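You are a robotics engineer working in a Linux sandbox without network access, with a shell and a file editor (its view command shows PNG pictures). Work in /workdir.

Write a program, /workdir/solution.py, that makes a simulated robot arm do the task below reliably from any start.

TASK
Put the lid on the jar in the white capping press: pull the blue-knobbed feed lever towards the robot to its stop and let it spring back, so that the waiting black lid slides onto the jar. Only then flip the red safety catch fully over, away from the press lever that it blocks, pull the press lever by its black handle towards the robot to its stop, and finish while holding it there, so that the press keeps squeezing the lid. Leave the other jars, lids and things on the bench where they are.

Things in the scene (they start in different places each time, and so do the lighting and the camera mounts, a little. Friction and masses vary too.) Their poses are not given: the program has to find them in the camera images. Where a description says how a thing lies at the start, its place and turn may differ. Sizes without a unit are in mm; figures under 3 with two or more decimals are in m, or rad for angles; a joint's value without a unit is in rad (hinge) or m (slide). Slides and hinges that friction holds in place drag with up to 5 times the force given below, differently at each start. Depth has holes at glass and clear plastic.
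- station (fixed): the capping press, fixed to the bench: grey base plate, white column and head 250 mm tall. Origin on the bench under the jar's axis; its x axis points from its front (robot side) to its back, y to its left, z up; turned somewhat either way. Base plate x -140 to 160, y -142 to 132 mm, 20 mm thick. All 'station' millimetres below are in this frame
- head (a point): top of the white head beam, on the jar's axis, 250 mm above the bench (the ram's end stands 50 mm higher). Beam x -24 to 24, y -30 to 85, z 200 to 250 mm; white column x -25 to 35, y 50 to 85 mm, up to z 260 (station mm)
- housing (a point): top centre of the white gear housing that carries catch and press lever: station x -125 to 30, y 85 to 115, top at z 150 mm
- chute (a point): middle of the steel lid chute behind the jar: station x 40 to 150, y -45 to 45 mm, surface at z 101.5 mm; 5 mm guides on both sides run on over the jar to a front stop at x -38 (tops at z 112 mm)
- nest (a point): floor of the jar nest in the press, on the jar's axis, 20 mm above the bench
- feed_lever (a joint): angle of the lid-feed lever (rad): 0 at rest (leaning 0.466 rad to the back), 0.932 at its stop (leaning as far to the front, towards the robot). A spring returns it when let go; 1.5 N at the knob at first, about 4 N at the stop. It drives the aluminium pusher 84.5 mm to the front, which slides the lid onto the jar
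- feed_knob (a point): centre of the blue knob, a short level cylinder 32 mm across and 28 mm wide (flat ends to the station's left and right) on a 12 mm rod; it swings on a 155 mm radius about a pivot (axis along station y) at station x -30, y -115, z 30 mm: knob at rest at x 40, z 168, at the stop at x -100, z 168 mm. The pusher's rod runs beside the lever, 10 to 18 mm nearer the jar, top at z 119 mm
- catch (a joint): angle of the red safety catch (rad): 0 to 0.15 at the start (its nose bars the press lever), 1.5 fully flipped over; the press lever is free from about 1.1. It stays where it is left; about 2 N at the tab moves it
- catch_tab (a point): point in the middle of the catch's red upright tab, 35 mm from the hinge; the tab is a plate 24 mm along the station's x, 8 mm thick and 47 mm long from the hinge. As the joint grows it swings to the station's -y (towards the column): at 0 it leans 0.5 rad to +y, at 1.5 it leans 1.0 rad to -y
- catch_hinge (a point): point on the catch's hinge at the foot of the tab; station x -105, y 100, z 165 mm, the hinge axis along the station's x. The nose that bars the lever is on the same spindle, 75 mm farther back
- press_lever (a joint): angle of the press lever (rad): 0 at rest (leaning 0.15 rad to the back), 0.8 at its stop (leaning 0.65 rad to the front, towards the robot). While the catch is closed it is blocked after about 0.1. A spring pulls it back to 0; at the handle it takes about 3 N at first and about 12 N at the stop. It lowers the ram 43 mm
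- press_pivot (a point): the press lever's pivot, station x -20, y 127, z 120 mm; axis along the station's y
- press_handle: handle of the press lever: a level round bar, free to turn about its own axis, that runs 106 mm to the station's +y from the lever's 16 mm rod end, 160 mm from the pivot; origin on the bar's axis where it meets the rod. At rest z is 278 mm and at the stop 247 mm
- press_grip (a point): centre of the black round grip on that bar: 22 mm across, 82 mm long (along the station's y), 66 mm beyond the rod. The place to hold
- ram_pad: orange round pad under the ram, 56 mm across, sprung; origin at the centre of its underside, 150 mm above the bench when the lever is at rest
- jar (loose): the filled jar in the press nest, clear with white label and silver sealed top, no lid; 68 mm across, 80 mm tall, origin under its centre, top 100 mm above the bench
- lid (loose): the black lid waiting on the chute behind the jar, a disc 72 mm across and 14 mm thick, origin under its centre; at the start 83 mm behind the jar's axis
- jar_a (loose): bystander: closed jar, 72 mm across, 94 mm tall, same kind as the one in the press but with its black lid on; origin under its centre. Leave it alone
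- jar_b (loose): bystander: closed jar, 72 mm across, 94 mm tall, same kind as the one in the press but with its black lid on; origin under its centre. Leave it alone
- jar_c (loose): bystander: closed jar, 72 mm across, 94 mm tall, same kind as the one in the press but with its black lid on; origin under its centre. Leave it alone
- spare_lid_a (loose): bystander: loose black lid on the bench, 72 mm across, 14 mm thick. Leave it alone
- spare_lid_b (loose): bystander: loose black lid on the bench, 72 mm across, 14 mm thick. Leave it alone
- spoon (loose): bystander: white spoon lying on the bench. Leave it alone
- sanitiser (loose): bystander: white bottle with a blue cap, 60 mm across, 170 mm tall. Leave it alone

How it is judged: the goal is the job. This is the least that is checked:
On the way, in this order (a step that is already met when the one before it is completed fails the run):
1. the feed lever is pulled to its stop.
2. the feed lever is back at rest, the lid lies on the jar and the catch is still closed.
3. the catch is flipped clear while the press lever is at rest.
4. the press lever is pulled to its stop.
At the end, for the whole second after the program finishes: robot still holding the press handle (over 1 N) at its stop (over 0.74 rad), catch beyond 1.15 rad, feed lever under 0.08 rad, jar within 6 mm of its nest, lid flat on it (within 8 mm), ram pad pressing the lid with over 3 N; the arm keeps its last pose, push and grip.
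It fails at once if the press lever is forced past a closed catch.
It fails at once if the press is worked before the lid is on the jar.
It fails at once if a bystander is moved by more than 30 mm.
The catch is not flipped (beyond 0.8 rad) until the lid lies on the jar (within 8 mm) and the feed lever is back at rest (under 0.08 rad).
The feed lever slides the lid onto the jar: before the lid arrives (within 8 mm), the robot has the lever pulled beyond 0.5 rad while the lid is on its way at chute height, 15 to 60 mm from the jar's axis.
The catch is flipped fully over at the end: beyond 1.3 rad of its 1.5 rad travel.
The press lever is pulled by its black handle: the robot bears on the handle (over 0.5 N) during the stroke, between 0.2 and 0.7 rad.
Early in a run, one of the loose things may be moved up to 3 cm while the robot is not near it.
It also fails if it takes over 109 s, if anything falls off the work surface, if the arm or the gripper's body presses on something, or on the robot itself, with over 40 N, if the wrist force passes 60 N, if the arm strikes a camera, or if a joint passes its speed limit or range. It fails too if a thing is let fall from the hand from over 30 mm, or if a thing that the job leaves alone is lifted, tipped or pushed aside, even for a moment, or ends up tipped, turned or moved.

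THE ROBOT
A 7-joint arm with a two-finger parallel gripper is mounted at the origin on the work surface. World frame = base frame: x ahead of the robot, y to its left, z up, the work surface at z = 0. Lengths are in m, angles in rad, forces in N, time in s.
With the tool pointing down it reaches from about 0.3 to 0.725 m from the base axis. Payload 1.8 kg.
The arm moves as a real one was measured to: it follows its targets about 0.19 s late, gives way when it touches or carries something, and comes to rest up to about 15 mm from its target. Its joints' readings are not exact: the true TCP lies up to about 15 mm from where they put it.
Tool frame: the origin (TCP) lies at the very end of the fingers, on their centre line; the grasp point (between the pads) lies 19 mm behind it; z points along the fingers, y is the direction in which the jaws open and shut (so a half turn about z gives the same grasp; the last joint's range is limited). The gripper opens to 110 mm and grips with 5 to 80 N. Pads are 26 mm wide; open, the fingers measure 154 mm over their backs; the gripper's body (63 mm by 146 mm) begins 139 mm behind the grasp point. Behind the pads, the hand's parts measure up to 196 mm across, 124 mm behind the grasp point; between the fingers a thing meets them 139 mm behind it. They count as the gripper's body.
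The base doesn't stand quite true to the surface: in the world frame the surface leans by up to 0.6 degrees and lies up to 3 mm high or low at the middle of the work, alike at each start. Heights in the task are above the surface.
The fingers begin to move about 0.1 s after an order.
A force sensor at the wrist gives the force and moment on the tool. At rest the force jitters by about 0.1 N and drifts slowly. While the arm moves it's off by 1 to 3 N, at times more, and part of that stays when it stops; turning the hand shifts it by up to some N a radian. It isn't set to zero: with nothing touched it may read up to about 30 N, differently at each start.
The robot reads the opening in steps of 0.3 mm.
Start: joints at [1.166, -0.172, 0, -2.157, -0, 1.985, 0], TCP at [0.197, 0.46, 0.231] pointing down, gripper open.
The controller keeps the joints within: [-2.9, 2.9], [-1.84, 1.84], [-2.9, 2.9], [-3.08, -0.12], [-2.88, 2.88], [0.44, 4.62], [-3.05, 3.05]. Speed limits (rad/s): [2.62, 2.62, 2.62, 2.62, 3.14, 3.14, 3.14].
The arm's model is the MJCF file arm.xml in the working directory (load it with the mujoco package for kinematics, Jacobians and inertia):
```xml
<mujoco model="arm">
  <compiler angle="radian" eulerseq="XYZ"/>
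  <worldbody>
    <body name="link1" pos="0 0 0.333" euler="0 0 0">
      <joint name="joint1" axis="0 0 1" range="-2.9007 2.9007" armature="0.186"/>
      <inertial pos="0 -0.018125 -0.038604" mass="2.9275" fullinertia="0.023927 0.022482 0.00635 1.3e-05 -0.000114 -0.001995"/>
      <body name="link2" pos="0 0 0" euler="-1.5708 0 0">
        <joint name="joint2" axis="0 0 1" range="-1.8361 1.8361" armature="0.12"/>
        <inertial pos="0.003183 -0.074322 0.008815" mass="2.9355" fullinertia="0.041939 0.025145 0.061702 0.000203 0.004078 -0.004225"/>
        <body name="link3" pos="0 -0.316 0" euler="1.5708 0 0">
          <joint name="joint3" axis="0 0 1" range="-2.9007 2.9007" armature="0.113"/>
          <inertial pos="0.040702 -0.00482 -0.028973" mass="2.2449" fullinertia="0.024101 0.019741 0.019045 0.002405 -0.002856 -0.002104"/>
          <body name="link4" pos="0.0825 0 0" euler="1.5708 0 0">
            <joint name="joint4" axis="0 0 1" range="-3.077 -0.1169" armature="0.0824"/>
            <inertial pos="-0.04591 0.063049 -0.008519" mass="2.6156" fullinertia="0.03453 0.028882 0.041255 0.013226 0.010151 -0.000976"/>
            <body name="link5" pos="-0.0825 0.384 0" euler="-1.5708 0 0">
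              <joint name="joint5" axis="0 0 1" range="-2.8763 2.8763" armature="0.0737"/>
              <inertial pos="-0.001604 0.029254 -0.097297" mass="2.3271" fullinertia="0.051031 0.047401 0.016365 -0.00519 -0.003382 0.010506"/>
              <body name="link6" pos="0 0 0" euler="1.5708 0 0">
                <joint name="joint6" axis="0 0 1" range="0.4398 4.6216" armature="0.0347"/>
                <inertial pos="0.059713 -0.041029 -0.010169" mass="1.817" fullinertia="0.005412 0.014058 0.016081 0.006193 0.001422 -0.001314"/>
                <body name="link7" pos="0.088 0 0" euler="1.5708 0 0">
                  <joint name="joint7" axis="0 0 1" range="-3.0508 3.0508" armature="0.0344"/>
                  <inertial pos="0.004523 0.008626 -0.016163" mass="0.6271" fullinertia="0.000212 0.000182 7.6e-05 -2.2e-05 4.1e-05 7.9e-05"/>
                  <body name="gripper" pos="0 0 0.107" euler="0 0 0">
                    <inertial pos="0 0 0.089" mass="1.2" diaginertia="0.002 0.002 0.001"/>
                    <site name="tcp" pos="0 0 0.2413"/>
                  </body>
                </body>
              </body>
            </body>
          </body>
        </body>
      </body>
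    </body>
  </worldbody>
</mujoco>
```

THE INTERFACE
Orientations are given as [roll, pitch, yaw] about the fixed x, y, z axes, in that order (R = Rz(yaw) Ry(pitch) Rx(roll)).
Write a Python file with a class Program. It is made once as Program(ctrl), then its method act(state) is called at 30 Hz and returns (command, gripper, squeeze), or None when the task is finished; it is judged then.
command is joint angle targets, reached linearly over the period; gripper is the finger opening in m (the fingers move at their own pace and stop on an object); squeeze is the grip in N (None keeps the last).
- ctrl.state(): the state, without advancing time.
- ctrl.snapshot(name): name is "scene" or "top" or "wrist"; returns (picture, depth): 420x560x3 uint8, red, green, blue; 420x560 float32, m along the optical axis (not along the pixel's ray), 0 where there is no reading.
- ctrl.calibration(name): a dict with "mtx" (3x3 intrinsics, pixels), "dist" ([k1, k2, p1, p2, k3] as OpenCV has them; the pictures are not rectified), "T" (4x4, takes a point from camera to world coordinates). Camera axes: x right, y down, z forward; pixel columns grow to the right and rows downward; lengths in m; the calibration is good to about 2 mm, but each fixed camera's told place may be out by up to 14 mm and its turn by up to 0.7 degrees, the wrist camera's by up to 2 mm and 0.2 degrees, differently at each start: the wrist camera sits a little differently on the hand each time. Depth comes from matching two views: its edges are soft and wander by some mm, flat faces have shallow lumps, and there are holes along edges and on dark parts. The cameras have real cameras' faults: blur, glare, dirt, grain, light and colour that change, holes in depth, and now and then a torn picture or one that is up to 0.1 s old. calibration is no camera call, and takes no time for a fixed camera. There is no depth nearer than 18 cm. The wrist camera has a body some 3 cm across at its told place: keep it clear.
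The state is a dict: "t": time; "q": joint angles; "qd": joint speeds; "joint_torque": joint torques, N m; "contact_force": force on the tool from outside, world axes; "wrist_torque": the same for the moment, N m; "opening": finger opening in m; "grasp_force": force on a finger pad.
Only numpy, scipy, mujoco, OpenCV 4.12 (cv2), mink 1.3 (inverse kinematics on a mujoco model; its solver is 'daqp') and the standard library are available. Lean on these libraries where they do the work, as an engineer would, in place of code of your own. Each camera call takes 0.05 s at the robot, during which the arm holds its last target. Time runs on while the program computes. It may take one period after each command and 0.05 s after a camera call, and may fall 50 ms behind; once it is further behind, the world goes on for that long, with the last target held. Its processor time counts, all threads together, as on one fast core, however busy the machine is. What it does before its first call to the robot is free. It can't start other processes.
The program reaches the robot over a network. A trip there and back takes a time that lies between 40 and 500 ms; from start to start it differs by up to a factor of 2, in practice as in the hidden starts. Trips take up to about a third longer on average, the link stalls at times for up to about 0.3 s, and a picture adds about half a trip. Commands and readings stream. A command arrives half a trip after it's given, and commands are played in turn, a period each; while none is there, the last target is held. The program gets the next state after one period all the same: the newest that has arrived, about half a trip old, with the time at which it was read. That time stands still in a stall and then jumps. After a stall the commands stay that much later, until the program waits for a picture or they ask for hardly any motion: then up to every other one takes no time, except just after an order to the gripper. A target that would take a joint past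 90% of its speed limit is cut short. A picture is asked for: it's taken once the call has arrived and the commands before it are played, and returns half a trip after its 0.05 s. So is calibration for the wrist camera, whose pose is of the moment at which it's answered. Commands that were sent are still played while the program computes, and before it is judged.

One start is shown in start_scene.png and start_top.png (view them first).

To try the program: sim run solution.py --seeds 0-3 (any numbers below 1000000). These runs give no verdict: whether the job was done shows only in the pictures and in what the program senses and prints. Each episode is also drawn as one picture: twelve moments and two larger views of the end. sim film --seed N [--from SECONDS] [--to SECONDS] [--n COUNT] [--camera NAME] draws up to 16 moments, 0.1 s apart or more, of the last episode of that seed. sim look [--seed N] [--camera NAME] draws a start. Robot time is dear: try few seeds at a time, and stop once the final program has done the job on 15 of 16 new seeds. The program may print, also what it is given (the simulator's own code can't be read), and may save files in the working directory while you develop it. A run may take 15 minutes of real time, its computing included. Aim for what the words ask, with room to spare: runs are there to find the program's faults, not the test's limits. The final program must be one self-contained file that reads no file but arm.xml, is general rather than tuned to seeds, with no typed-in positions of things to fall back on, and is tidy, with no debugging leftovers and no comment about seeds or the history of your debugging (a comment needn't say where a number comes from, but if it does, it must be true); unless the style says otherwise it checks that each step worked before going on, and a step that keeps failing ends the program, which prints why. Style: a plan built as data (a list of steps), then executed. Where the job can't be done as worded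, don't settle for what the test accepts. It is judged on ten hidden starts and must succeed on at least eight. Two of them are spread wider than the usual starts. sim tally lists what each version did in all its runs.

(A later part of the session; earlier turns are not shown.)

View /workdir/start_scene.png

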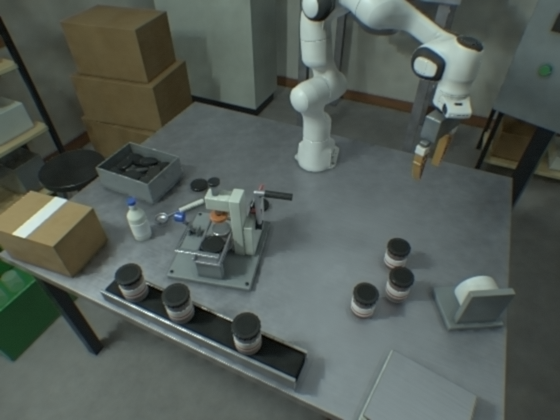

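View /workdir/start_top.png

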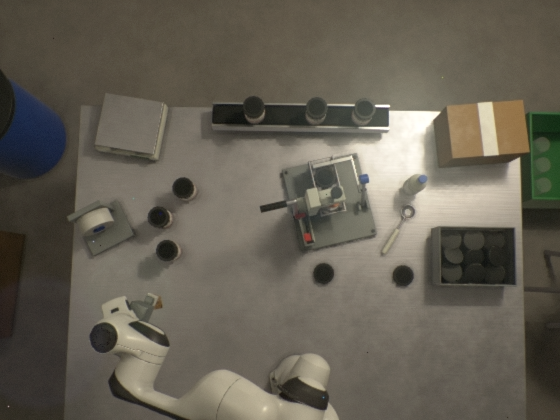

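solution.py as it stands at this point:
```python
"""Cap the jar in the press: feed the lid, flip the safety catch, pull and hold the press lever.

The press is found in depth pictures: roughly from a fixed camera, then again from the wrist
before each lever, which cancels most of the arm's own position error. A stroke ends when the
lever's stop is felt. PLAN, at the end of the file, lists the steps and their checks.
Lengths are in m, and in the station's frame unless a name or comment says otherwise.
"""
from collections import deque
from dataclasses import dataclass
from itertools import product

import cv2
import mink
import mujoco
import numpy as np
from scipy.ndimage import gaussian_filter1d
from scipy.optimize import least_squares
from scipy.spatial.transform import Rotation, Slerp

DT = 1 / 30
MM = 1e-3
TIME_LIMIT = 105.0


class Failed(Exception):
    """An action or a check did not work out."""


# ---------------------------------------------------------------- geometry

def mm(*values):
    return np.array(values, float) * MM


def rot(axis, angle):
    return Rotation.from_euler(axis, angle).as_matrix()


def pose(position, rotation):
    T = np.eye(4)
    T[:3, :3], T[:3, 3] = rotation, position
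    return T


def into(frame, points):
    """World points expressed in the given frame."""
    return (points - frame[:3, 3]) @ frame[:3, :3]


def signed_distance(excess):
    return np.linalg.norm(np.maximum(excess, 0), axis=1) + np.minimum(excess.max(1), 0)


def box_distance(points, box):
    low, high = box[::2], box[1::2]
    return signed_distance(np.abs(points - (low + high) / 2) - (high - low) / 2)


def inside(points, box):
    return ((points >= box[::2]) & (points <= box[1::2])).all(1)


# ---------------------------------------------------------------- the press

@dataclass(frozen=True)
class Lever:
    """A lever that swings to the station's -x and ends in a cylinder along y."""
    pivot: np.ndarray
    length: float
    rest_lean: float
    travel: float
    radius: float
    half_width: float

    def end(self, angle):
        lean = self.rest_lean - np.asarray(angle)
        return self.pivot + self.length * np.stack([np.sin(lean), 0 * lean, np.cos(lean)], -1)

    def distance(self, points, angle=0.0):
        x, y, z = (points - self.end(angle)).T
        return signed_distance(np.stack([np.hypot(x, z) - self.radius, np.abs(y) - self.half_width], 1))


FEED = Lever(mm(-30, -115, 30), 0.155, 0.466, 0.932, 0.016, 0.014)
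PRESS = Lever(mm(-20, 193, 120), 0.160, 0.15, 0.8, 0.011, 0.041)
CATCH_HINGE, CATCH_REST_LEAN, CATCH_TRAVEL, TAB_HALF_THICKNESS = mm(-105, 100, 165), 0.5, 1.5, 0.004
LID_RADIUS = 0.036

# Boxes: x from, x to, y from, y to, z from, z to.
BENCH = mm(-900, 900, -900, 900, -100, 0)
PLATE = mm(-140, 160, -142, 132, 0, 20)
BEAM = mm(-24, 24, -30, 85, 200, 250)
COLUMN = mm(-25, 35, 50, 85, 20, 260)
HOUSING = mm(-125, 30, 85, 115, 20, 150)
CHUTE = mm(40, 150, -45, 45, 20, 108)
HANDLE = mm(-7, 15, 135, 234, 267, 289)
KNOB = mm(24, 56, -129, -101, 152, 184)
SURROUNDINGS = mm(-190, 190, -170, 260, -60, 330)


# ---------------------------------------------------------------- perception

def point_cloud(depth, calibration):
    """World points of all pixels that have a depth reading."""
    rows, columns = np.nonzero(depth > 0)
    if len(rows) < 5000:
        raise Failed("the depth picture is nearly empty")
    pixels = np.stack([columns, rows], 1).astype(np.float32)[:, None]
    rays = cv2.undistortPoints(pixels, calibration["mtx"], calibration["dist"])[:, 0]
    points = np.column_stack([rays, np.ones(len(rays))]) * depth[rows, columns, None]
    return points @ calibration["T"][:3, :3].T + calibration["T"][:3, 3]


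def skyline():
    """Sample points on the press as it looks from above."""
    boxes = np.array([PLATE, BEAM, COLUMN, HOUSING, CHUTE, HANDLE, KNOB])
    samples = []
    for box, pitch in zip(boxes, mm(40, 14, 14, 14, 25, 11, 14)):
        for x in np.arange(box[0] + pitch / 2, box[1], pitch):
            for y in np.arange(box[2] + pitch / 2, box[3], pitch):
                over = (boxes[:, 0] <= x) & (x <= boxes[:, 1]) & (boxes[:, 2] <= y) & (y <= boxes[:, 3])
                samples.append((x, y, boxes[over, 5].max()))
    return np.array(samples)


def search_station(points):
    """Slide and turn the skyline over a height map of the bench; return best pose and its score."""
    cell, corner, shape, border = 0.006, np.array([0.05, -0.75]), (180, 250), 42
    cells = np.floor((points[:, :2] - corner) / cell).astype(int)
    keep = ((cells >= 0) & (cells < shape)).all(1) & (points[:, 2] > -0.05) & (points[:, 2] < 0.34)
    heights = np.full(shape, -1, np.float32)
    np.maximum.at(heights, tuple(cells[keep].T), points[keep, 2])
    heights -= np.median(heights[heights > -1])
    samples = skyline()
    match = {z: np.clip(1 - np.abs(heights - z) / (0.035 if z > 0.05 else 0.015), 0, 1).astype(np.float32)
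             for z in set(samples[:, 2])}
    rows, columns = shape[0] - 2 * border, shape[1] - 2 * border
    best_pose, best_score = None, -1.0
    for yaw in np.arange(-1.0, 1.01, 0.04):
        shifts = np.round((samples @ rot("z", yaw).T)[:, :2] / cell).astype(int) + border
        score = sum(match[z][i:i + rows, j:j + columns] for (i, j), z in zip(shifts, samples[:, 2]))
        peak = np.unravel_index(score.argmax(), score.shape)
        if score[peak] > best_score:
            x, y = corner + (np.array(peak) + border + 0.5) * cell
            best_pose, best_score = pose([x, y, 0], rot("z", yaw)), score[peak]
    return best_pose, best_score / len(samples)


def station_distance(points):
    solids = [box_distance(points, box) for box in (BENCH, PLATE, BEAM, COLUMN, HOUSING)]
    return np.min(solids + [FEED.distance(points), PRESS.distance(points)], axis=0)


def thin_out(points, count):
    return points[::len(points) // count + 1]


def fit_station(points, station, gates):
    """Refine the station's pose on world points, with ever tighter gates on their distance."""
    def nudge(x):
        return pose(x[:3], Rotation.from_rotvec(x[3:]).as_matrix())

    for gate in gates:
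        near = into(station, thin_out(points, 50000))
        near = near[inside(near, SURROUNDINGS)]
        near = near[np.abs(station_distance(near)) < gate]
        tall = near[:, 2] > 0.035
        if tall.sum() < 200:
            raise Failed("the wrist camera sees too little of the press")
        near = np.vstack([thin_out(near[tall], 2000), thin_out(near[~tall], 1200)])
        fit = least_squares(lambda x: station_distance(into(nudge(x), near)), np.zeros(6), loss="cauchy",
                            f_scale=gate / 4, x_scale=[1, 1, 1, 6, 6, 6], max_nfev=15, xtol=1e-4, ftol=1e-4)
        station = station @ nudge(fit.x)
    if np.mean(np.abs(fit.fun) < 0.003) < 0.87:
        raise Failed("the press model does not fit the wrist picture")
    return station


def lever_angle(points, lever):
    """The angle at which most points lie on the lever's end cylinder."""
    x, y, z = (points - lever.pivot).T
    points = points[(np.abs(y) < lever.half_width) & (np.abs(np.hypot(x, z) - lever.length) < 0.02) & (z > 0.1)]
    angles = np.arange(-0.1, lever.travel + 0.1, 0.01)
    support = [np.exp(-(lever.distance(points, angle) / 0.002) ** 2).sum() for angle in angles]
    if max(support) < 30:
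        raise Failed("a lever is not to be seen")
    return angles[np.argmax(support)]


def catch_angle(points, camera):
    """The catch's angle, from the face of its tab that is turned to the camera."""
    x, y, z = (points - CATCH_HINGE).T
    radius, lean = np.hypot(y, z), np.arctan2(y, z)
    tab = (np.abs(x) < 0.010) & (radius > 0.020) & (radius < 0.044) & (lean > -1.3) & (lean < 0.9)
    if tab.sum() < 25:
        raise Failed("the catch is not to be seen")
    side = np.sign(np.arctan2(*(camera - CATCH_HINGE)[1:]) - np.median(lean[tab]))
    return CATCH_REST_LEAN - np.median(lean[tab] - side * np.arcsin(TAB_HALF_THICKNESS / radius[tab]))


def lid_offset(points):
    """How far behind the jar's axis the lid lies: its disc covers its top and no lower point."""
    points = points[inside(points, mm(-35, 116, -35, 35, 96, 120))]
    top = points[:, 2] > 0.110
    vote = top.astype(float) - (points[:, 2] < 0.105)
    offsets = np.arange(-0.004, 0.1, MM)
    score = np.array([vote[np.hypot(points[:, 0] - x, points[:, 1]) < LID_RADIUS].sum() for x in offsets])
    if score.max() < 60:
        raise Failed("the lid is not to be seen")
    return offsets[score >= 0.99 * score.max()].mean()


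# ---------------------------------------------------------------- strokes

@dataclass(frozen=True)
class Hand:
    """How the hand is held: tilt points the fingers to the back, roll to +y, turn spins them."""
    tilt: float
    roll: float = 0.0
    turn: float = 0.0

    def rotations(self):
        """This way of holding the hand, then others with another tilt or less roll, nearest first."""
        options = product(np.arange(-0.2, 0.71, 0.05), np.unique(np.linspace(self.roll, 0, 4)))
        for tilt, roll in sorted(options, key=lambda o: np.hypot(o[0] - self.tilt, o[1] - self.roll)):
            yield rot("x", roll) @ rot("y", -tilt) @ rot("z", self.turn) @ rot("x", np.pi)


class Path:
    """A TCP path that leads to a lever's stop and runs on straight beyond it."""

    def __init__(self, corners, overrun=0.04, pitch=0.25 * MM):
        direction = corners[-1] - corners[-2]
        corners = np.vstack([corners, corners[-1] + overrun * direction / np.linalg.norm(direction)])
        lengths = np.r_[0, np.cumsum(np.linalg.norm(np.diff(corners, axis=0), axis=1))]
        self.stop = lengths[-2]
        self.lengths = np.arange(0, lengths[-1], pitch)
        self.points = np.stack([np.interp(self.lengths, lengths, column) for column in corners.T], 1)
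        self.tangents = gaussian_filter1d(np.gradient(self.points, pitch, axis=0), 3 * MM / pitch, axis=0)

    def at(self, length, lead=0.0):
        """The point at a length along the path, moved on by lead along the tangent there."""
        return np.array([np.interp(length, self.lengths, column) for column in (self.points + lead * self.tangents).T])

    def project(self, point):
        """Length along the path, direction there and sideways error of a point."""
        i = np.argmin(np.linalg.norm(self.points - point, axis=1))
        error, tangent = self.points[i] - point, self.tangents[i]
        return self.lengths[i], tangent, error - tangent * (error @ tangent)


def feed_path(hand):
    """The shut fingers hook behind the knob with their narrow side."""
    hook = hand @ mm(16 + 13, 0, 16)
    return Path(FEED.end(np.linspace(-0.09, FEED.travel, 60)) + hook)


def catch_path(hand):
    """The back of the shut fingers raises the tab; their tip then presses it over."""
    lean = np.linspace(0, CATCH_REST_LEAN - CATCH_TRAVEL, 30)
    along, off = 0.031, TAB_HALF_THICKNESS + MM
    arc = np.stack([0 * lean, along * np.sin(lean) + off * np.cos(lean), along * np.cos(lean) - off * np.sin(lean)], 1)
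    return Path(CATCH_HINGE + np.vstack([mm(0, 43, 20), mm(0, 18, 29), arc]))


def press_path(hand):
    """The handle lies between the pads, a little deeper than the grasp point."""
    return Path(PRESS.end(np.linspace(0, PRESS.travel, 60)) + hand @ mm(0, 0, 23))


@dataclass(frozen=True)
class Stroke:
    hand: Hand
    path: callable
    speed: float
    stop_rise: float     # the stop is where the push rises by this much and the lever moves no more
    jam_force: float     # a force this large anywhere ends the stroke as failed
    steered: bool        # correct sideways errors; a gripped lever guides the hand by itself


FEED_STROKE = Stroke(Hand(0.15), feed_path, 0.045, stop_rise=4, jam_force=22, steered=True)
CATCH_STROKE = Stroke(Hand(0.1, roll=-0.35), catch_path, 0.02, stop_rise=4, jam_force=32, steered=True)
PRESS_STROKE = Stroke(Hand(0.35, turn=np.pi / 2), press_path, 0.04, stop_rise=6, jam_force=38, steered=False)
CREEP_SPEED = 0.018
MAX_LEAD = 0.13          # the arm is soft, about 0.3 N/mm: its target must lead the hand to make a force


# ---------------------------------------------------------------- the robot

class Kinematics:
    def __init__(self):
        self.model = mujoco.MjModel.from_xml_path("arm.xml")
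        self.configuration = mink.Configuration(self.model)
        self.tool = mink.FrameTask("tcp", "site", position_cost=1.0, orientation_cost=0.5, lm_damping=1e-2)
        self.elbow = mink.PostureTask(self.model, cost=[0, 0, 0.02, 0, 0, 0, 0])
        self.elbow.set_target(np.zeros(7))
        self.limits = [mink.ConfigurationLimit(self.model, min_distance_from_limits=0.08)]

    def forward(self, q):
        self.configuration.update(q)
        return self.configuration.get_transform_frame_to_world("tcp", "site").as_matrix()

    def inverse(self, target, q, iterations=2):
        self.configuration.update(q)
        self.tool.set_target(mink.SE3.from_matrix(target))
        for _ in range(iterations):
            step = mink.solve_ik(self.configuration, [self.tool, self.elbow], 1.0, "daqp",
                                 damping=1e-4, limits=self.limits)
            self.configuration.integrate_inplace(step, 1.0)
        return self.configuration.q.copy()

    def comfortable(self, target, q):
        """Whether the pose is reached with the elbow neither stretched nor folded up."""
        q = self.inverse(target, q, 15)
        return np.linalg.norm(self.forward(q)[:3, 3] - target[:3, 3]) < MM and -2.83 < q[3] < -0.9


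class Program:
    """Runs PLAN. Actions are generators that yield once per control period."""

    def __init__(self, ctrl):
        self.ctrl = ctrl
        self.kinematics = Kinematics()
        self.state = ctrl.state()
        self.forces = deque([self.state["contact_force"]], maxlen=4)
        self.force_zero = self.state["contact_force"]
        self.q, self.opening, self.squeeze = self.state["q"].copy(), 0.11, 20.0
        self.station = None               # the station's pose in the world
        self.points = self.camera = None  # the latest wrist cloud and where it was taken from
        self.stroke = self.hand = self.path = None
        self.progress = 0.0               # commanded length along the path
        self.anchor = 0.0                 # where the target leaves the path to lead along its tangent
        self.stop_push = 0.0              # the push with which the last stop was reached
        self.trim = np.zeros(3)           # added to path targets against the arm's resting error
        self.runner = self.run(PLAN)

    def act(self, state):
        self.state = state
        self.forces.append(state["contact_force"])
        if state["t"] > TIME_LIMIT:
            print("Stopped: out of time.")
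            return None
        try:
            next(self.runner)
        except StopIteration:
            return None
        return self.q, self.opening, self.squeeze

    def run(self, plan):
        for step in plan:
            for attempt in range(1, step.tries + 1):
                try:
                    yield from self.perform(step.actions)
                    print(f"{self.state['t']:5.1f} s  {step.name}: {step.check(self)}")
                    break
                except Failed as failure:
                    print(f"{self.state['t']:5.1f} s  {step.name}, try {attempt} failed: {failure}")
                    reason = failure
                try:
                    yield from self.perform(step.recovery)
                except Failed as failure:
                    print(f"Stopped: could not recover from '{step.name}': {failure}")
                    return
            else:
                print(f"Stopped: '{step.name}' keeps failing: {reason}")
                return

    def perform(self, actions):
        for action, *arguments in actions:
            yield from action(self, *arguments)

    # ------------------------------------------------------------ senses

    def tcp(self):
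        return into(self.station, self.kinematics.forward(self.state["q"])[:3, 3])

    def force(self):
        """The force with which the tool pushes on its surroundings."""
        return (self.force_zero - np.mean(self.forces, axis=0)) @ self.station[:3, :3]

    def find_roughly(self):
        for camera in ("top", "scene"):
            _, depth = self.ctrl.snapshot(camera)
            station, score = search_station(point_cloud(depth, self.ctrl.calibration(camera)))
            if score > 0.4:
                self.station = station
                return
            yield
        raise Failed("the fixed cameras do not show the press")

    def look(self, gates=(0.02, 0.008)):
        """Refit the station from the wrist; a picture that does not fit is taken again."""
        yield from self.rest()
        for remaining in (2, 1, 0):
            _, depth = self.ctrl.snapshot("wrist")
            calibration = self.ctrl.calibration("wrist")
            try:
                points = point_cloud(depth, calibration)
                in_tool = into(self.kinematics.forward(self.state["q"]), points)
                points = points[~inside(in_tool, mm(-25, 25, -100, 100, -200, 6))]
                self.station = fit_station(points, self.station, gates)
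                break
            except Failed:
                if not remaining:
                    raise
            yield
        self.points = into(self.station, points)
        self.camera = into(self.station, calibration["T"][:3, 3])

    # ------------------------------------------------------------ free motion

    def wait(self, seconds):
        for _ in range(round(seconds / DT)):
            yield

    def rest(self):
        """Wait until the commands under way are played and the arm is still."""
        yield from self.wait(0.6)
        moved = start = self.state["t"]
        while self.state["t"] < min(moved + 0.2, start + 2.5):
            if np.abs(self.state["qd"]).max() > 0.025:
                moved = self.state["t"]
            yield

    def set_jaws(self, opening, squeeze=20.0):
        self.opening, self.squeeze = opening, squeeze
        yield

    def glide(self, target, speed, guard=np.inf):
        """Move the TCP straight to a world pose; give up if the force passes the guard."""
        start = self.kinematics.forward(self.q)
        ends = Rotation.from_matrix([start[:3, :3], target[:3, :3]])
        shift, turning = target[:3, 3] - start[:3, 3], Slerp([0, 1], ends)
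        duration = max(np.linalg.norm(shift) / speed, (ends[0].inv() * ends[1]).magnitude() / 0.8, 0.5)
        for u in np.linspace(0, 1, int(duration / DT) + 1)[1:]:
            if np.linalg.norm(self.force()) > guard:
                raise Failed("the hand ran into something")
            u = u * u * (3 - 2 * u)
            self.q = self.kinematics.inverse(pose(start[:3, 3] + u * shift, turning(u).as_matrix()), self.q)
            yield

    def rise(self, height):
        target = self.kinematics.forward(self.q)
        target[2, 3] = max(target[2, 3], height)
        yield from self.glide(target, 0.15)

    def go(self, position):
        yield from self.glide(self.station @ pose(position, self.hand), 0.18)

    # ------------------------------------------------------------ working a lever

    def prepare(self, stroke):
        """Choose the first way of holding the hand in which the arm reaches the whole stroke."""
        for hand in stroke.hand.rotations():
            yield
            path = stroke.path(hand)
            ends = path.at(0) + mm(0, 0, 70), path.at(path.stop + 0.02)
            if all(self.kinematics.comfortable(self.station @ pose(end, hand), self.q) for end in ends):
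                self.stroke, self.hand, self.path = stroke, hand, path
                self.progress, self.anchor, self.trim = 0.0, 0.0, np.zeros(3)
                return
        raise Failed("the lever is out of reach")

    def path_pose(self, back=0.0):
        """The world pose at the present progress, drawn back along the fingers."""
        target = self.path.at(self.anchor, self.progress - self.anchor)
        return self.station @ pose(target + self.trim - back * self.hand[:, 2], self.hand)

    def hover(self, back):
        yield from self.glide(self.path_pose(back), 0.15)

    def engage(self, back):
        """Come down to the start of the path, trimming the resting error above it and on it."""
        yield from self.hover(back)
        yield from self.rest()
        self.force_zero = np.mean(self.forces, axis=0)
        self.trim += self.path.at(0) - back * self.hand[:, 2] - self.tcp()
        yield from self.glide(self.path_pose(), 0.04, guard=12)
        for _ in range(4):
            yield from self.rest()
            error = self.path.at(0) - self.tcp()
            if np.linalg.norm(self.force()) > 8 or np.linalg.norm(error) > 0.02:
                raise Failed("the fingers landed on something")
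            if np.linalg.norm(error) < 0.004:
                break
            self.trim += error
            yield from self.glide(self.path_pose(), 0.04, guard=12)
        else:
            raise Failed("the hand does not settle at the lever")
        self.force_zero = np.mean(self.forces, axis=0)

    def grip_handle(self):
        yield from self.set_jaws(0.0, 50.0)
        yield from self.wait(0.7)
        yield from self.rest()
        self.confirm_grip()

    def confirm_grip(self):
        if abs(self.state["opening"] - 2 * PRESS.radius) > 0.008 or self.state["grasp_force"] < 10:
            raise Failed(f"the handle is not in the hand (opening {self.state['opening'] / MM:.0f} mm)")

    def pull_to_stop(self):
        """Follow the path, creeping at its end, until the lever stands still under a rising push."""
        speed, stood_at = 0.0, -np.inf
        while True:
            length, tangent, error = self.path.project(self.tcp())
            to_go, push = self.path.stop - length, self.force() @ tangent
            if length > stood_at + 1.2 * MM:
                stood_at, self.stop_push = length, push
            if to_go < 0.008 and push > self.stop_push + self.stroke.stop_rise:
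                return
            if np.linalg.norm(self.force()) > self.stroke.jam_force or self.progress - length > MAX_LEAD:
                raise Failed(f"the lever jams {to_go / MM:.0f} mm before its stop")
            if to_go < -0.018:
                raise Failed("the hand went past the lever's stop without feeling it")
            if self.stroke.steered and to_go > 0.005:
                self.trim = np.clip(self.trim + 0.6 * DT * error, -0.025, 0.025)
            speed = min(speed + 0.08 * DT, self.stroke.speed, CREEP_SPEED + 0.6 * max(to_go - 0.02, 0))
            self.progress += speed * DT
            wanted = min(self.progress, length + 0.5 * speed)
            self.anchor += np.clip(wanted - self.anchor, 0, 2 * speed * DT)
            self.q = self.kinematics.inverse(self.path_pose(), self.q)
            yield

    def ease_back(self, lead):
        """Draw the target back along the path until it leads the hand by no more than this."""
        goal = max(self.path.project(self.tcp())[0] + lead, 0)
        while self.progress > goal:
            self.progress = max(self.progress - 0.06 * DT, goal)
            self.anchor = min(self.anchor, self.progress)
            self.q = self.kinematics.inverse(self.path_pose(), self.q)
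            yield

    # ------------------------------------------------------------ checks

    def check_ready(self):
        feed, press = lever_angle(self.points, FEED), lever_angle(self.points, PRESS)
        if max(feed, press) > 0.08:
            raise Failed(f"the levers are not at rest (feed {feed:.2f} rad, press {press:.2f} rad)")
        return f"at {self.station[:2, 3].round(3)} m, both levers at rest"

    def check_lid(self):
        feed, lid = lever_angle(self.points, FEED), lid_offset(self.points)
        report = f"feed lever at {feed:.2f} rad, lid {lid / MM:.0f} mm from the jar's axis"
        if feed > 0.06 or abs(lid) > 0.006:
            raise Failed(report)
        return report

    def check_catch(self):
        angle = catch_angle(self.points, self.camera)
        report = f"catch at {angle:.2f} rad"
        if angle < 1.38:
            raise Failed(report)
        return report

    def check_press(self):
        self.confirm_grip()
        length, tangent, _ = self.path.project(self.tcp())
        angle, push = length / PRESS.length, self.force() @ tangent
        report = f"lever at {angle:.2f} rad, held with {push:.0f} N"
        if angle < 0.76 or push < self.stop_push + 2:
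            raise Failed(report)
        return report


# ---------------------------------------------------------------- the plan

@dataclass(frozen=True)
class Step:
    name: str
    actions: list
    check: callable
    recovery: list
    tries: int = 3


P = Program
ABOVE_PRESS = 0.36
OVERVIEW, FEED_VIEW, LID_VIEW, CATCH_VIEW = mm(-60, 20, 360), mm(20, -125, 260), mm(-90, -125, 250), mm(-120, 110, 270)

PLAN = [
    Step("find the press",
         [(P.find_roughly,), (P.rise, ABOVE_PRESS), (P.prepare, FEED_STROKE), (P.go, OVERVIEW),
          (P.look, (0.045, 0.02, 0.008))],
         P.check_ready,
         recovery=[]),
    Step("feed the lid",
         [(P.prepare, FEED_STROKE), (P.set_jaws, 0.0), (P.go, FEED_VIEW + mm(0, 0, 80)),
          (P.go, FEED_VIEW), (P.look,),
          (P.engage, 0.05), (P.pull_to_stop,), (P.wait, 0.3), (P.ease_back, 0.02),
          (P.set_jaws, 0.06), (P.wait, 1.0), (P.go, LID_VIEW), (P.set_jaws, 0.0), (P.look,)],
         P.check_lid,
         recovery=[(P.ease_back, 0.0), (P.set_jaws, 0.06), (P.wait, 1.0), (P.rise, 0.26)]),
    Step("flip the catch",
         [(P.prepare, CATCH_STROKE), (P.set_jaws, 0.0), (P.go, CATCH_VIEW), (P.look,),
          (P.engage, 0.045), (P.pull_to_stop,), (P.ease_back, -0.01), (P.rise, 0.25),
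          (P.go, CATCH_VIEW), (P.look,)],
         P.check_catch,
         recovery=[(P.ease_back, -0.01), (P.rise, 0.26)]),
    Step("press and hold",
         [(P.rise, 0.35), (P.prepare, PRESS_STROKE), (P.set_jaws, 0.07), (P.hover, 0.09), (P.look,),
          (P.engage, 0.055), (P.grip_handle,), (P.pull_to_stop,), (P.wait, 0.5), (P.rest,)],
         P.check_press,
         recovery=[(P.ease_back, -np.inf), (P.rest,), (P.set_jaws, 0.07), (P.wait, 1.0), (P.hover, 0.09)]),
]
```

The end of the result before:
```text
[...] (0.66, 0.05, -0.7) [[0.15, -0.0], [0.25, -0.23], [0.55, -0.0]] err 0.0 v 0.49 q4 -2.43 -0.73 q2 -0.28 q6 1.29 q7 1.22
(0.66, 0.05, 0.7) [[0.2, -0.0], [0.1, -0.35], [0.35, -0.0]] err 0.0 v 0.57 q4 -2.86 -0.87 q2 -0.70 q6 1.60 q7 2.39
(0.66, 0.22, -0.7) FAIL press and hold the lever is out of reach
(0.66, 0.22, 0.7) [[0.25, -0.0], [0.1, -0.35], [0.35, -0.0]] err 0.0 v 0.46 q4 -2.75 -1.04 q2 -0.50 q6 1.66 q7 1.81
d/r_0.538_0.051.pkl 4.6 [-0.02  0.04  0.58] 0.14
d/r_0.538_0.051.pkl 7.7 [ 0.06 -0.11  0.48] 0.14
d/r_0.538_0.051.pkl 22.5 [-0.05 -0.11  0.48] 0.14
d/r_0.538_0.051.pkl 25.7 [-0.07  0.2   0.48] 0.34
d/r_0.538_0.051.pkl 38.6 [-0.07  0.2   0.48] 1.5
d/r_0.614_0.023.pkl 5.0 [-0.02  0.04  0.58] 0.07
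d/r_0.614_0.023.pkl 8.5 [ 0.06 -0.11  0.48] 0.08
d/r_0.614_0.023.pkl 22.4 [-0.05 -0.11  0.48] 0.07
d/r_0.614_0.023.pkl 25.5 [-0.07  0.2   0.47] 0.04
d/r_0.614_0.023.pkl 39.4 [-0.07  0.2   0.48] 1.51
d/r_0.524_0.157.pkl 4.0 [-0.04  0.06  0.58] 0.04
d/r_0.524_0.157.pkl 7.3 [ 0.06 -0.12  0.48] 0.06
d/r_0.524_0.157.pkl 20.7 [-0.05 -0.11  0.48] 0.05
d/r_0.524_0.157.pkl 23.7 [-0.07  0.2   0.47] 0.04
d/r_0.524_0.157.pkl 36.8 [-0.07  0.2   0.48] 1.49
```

```bash
cd /workdir; python - <<'E'
s=open('solution.py').read()
def rep(a,b):
    global s
    assert s.count(a)==1,a
    s=s.replace(a,b)
rep("(P.go, FEED_VIEW + mm(0, 0, 80))","(P.go, BESIDE_HEAD)")
rep("[(P.rise, 0.35), (P.prepare, PRESS_STROKE)","[(P.prepare, PRESS_STROKE)")
rep("OVERVIEW, FEED_VIEW, LID_VIEW, CATCH_VIEW = mm(-60, 20, 360), mm(20, -125, 260), mm(-90, -125, 250), mm(-120, 110, 270)",
"""OVERVIEW = mm(-60, 20, 360)
BESIDE_HEAD = mm(-50, -125, 335)
FEED_VIEW = mm(20, -125, 260)
LID_VIEW = mm(-90, -125, 250)
CATCH_VIEW = mm(-120, 110, 270)""")
rep("ABOVE_PRESS = 0.36","ABOVE_PRESS = 0.36   # a height in the world")
rep("    def rise(self, height):\n","    def rise(self, height):\n        \"\"\"Go straight up to a height in the world.\"\"\"\n")
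open('solution.py','w').write(s)
E
OMP_NUM_THREADS=1 python off.py | cut -c1-140 | awk '{print}' | grep -v "err 0.0 v 0.[345]"; cat solution.py dbg_tail.py > dbg.py; sim run dbg.py --seeds 3-6 | grep -v drawn
```

```text
(0.46, 0.05, 0.7) [[0.15, -0.0], [-0.05, -0.23], [0.0, -0.0]] err 1.5 v 0.38 q4 -3.00 -1.84 q2 -1.23 q6 1.66 q7 1.89
(0.46, 0.22, -0.7) [[0.15, -0.0], [0.15, -0.35], [0.35, -0.0]] err 0.0 v 0.62 q4 -2.76 -0.89 q2 -0.67 q6 1.28 q7 1.52
(0.46, 0.22, 0.7) [[0.15, -0.0], [0.1, -0.35], [0.25, -0.0]] err 4.3 v 0.58 q4 -3.00 -1.84 q2 -1.04 q6 1.66 q7 1.40
(0.56, -0.15, 0.7) [[0.15, -0.0], [0.1, -0.35], [0.35, -0.0]] err 0.5 v 0.48 q4 -2.91 -1.34 q2 -0.90 q6 1.66 q7 2.97
(0.66, -0.15, 0.7) [[0.35, -0.0], [0.1, -0.35], [0.35, -0.0]] err 0.3 v 0.52 q4 -2.70 -0.97 q2 -0.60 q6 1.66 q7 2.97
(0.66, 0.22, -0.7) FAIL press and hold the lever is out of reach
seed 3: ran (57.91 s, 1.01 s of it while the program computed)
  peaks (forces smoothed over 0.04 s; joint_speed as a share of its limit): {'wrist_N': 20.57, 'joint_speed': 0.41}
  printed:
      5.2 s  find the press: at [ 0.547 -0.052] m, both levers at rest
       stop t 19.1 past 3.3 lead 37.1 F [-8.4 -0.6 -2.7] stop_push 4.6 err [-1. -2.  2.] trim [ 0.9  1.2 -0.2] tilt 0.15 q4 -2.70
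     22.1 s  feed the lid: feed lever at -0.00 rad, lid -1 mm from the jar's axis
       stop t 36.1 past 4.4 lead 28.5 F [ 0.4 -4.3 -9.9] stop_push 6.1 err [-3.2 -0.6  0.5] trim [-1.8 -1.4  1.5] tilt 0.10 q4 -2.36
     38.6 s  flip the catch: catch at 1.50 rad
       stop t 55.0 past 2.0 lead 64.1 F [-13.9   2.9 -11.6] stop_push 12.0 err [ 2.6 -0.8 -3.5] trim [0.6 3.  3.5] tilt 0.35 q4 -2.62
     56.3 s  press and hold: lever at 0.81 rad, held with 20 N
    /workdir/d/r_0.547_-0.052.pkl yaw -0.28
seed 4: ran (56.32 s, 0.99 s of it while the program computed)
  peaks (forces smoothed over 0.04 s; joint_speed as a share of its limit): {'wrist_N': 20.69, 'joint_speed': 0.41}
  printed:
      4.6 s  find the press: at [0.584 0.061] m, both levers at rest
       stop t 19.3 past 3.8 lead 34.5 F [-7.9  0.1 -2.7] stop_push 4.2 err [-0.9 -1.5  1.9] trim [ 1.1 -1.9  0.3] tilt 0.15 q4 -2.67
     22.3 s  feed the lid: feed lever at -0.00 rad, lid -1 mm from the jar's axis
       stop t 34.5 past -0.4 lead 28.5 F [ 0.2 -3.3 -6.9] stop_push 3.1 err [-0.8 -2.6  2.6] trim [1.8 0.5 3.5] tilt 0.10 q4 -1.91
     37.2 s  flip the catch: catch at 1.49 rad
       stop t 53.5 past 2.0 lead 60.5 F [-12.2   3.7 -14. ] stop_push 12.2 err [ 2.2  0.3 -3. ] trim [-1.1  3.3  2.6] tilt 0.35 q4 -2.11
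     54.8 s  press and hold: lever at 0.81 rad, held with 20 N
    /workdir/d/r_0.584_0.061.pkl yaw -0.46
seed 5: ran (55.89 s, 0.99 s of it while the program computed)
  peaks (forces smoothed over 0.04 s; joint_speed as a share of its limit): {'wrist_N': 22.37, 'joint_speed': 0.46}
  printed:
      4.8 s  find the press: at [0.612 0.115] m, both levers at rest
       stop t 18.8 past 5.1 lead 38.1 F [-7.6  0.2 -3.1] stop_push 4.1 err [-1.6  0.4  3.3] trim [1.8 5.3 1.3] tilt 0.15 q4 -2.26
     21.9 s  feed the lid: feed lever at -0.00 rad, lid -0 mm from the jar's axis
       stop t 33.9 past 1.4 lead 20.8 F [ 1.1 -4.2 -4.8] stop_push 2.2 err [-2.6 -1.4  1.3] trim [-0.5 -3.4  5.6] tilt 0.10 q4 -2.45
     36.4 s  flip the catch: catch at 1.50 rad
       stop t 53.1 past 0.8 lead 71.7 F [-16.9   4.7  -6.8] stop_push 11.6 err [ 2.5  2.6 -3.4] trim [2.8 3.1 4.1] tilt 0.35 q4 -2.87
     54.3 s  press and hold: lever at 0.80 rad, held with 20 N
    /workdir/d/r_0.612_0.115.pkl yaw 0.47
seed 6: ran (57.76 s, 1.01 s of it while the program computed)
  peaks (forces smoothed over 0.04 s; joint_speed as a share of its limit): {'wrist_N': 20.89, 'joint_speed': 0.45}
  printed:
      5.7 s  find the press: at [ 0.584 -0.155] m, both levers at rest
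       stop t 19.3 past 3.1 lead 38.3 F [-7.5  0.2 -3.5] stop_push 4.3 err [-1.1  0.8  2.3] trim [1.1 4.  0.9] tilt 0.15 q4 -2.40
     22.4 s  feed the lid: feed lever at -0.00 rad, lid -2 mm from the jar's axis
       stop t 36.1 past 5.1 lead 30.1 F [ 0.7 -6.  -9.9] stop_push 7.3 err [-4.5  0.1 -0.1] trim [-5.1 -2.8  3.3] tilt 0.10 q4 -2.44
     38.6 s  flip the catch: catch at 1.50 rad
       stop t 54.9 past 1.5 lead 68.9 F [-15.9   2.3  -8.5] stop_push 11.7 err [ 2.8  0.2 -3.7] trim [2.1 1.7 4.3] tilt 0.35 q4 -2.80
     56.3 s  press and hold: lever at 0.81 rad, held with 20 N
    /workdir/d/r_0.584_-0.155.pkl yaw -0.12
4 run
```

```bash
cd /workdir; python - <<'E'
s=open('solution.py').read()
def rep(a,b):
    global s
    assert s.count(a)==1,a
    s=s.replace(a,b)
rep("""        start = self.kinematics.forward(self.q)
        ends""","""        self.progress = self.anchor = 0.0   # a free move ends any stroke
        start = self.kinematics.forward(self.q)
        ends""")
rep("for _ in range(4):\n            yield from self.rest()","for tolerance in mm(4, 4, 6, 8):\n            yield from self.rest()")
rep("np.linalg.norm(error) < 0.004","np.linalg.norm(error) < tolerance")
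rep("    path: callable","    path: Callable")
rep("    check: callable","    check: Callable")
rep("from collections import deque\n","from collections import deque\nfrom collections.abc import Callable\n")
open('solution.py','w').write(s)
E
cat > inj.py <<'E'

def _once(i):
    st=PLAN[i]; n=[0]
    def chk(p):
        r=st.check(p); n[0]+=1
        if n[0]==1: raise Failed('INJECTED after '+r)
        return r
    PLAN[i]=Step(st.name,st.actions,chk,st.recovery)
E
(cat solution.py inj.py; echo "_once(1);_once(2)"; cat dbg_tail.py) > inj1.py; (cat solution.py inj.py; echo "_once(0);_once(3)"; cat dbg_tail.py) > inj2.py; sim run inj1.py --seeds 7; sim run inj2.py --seeds 8
```

```text
seed 7: ran (87.03 s, 1.39 s of it while the program computed)
  peaks (forces smoothed over 0.04 s; joint_speed as a share of its limit): {'wrist_N': 20.15, 'joint_speed': 0.4}
  printed:
      4.4 s  find the press: at [0.609 0.16 ] m, both levers at rest
       stop t 17.7 past 3.1 lead 34.8 F [-7.7  1.4 -2.8] stop_push 4.1 err [-1.2 -1.1  2.4] trim [0.3 1.2 0.5] tilt 0.15 q4 -2.50
     20.7 s  feed the lid, try 1 failed: INJECTED after feed lever at -0.00 rad, lid -2 mm from the jar's axis
       stop t 35.0 past 2.8 lead 33.0 F [-7.5  2.3 -2.9] stop_push 4.0 err [-1.  -1.4  2. ] trim [0.3 1.8 1. ] tilt 0.15 q4 -2.49
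     38.0 s  feed the lid: feed lever at -0.00 rad, lid -2 mm from the jar's axis
       stop t 50.5 past 2.9 lead 34.8 F [  0.4  -5.4 -11.5] stop_push 8.1 err [-2.5 -2.3  2.2] trim [-1.8  0.2  2.4] tilt 0.10 q4 -1.97
     53.1 s  flip the catch, try 1 failed: INJECTED after catch at 1.50 rad
       stop t 65.8 past 1.9 lead 22.7 F [ 1.2 -2.7 -4.5] stop_push 0.9 err [ 1.7 -4.1  3.9] trim [0.8 2.  5.1] tilt 0.10 q4 -1.91
     68.2 s  flip the catch: catch at 1.50 rad
       stop t 84.2 past 1.3 lead 63.6 F [-12.4   3.4 -13.3] stop_push 11.8 err [ 2.6 -0.3 -3.4] trim [-0.1  3.3  3.4] tilt 0.35 q4 -2.23
     85.5 s  press and hold: lever at 0.81 rad, held with 20 N
    /workdir/d/r_0.609_0.160.pkl yaw -0.11
seed 7 drawn, picture: /workdir/pics/film_17_7.png
1 run
seed 8: ran (82.01 s, 1.32 s of it while the program computed)
  peaks (forces smoothed over 0.04 s; joint_speed as a share of its limit): {'wrist_N': 23.61, 'joint_speed': 0.43}
  printed:
      4.7 s  find the press, try 1 failed: INJECTED after at [0.541 0.073] m, both levers at rest
      8.0 s  find the press: at [0.541 0.073] m, both levers at rest
       stop t 21.6 past 2.3 lead 37.3 F [-7.8 -0.3 -2.2] stop_push 3.9 err [-1.4  0.3  2.9] trim [ 1.1  1.4 -0.5] tilt 0.15 q4 -2.65
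     24.6 s  feed the lid: feed lever at -0.00 rad, lid -1 mm from the jar's axis
       stop t 38.6 past 2.6 lead 25.9 F [-0.3 -3.9 -8.3] stop_push 4.4 err [-4.  -0.4  0.4] trim [-2.8 -1.7  1.4] tilt 0.10 q4 -2.47
     41.0 s  flip the catch: catch at 1.49 rad
       stop t 57.6 past 1.0 lead 68.0 F [-15.3   3.1  -9.5] stop_push 11.8 err [ 2.6 -0.6 -3.5] trim [1.2 3.1 3.4] tilt 0.35 q4 -2.78
     58.9 s  press and hold, try 1 failed: INJECTED after lever at 0.81 rad, held with 22 N
       stop t 79.1 past 0.8 lead 73.0 F [-17.5   2.7 -10.1] stop_push 14.0 err [ 2.5 -0.5 -3.3] trim [2.1 1.7 3.5] tilt 0.35 q4 -2.79
     80.4 s  press and hold: lever at 0.80 rad, held with 23 N
    /workdir/d/r_0.541_0.073.pkl yaw 0.10
seed 8 drawn, picture: /workdir/pics/film_18_8.png
1 run
```

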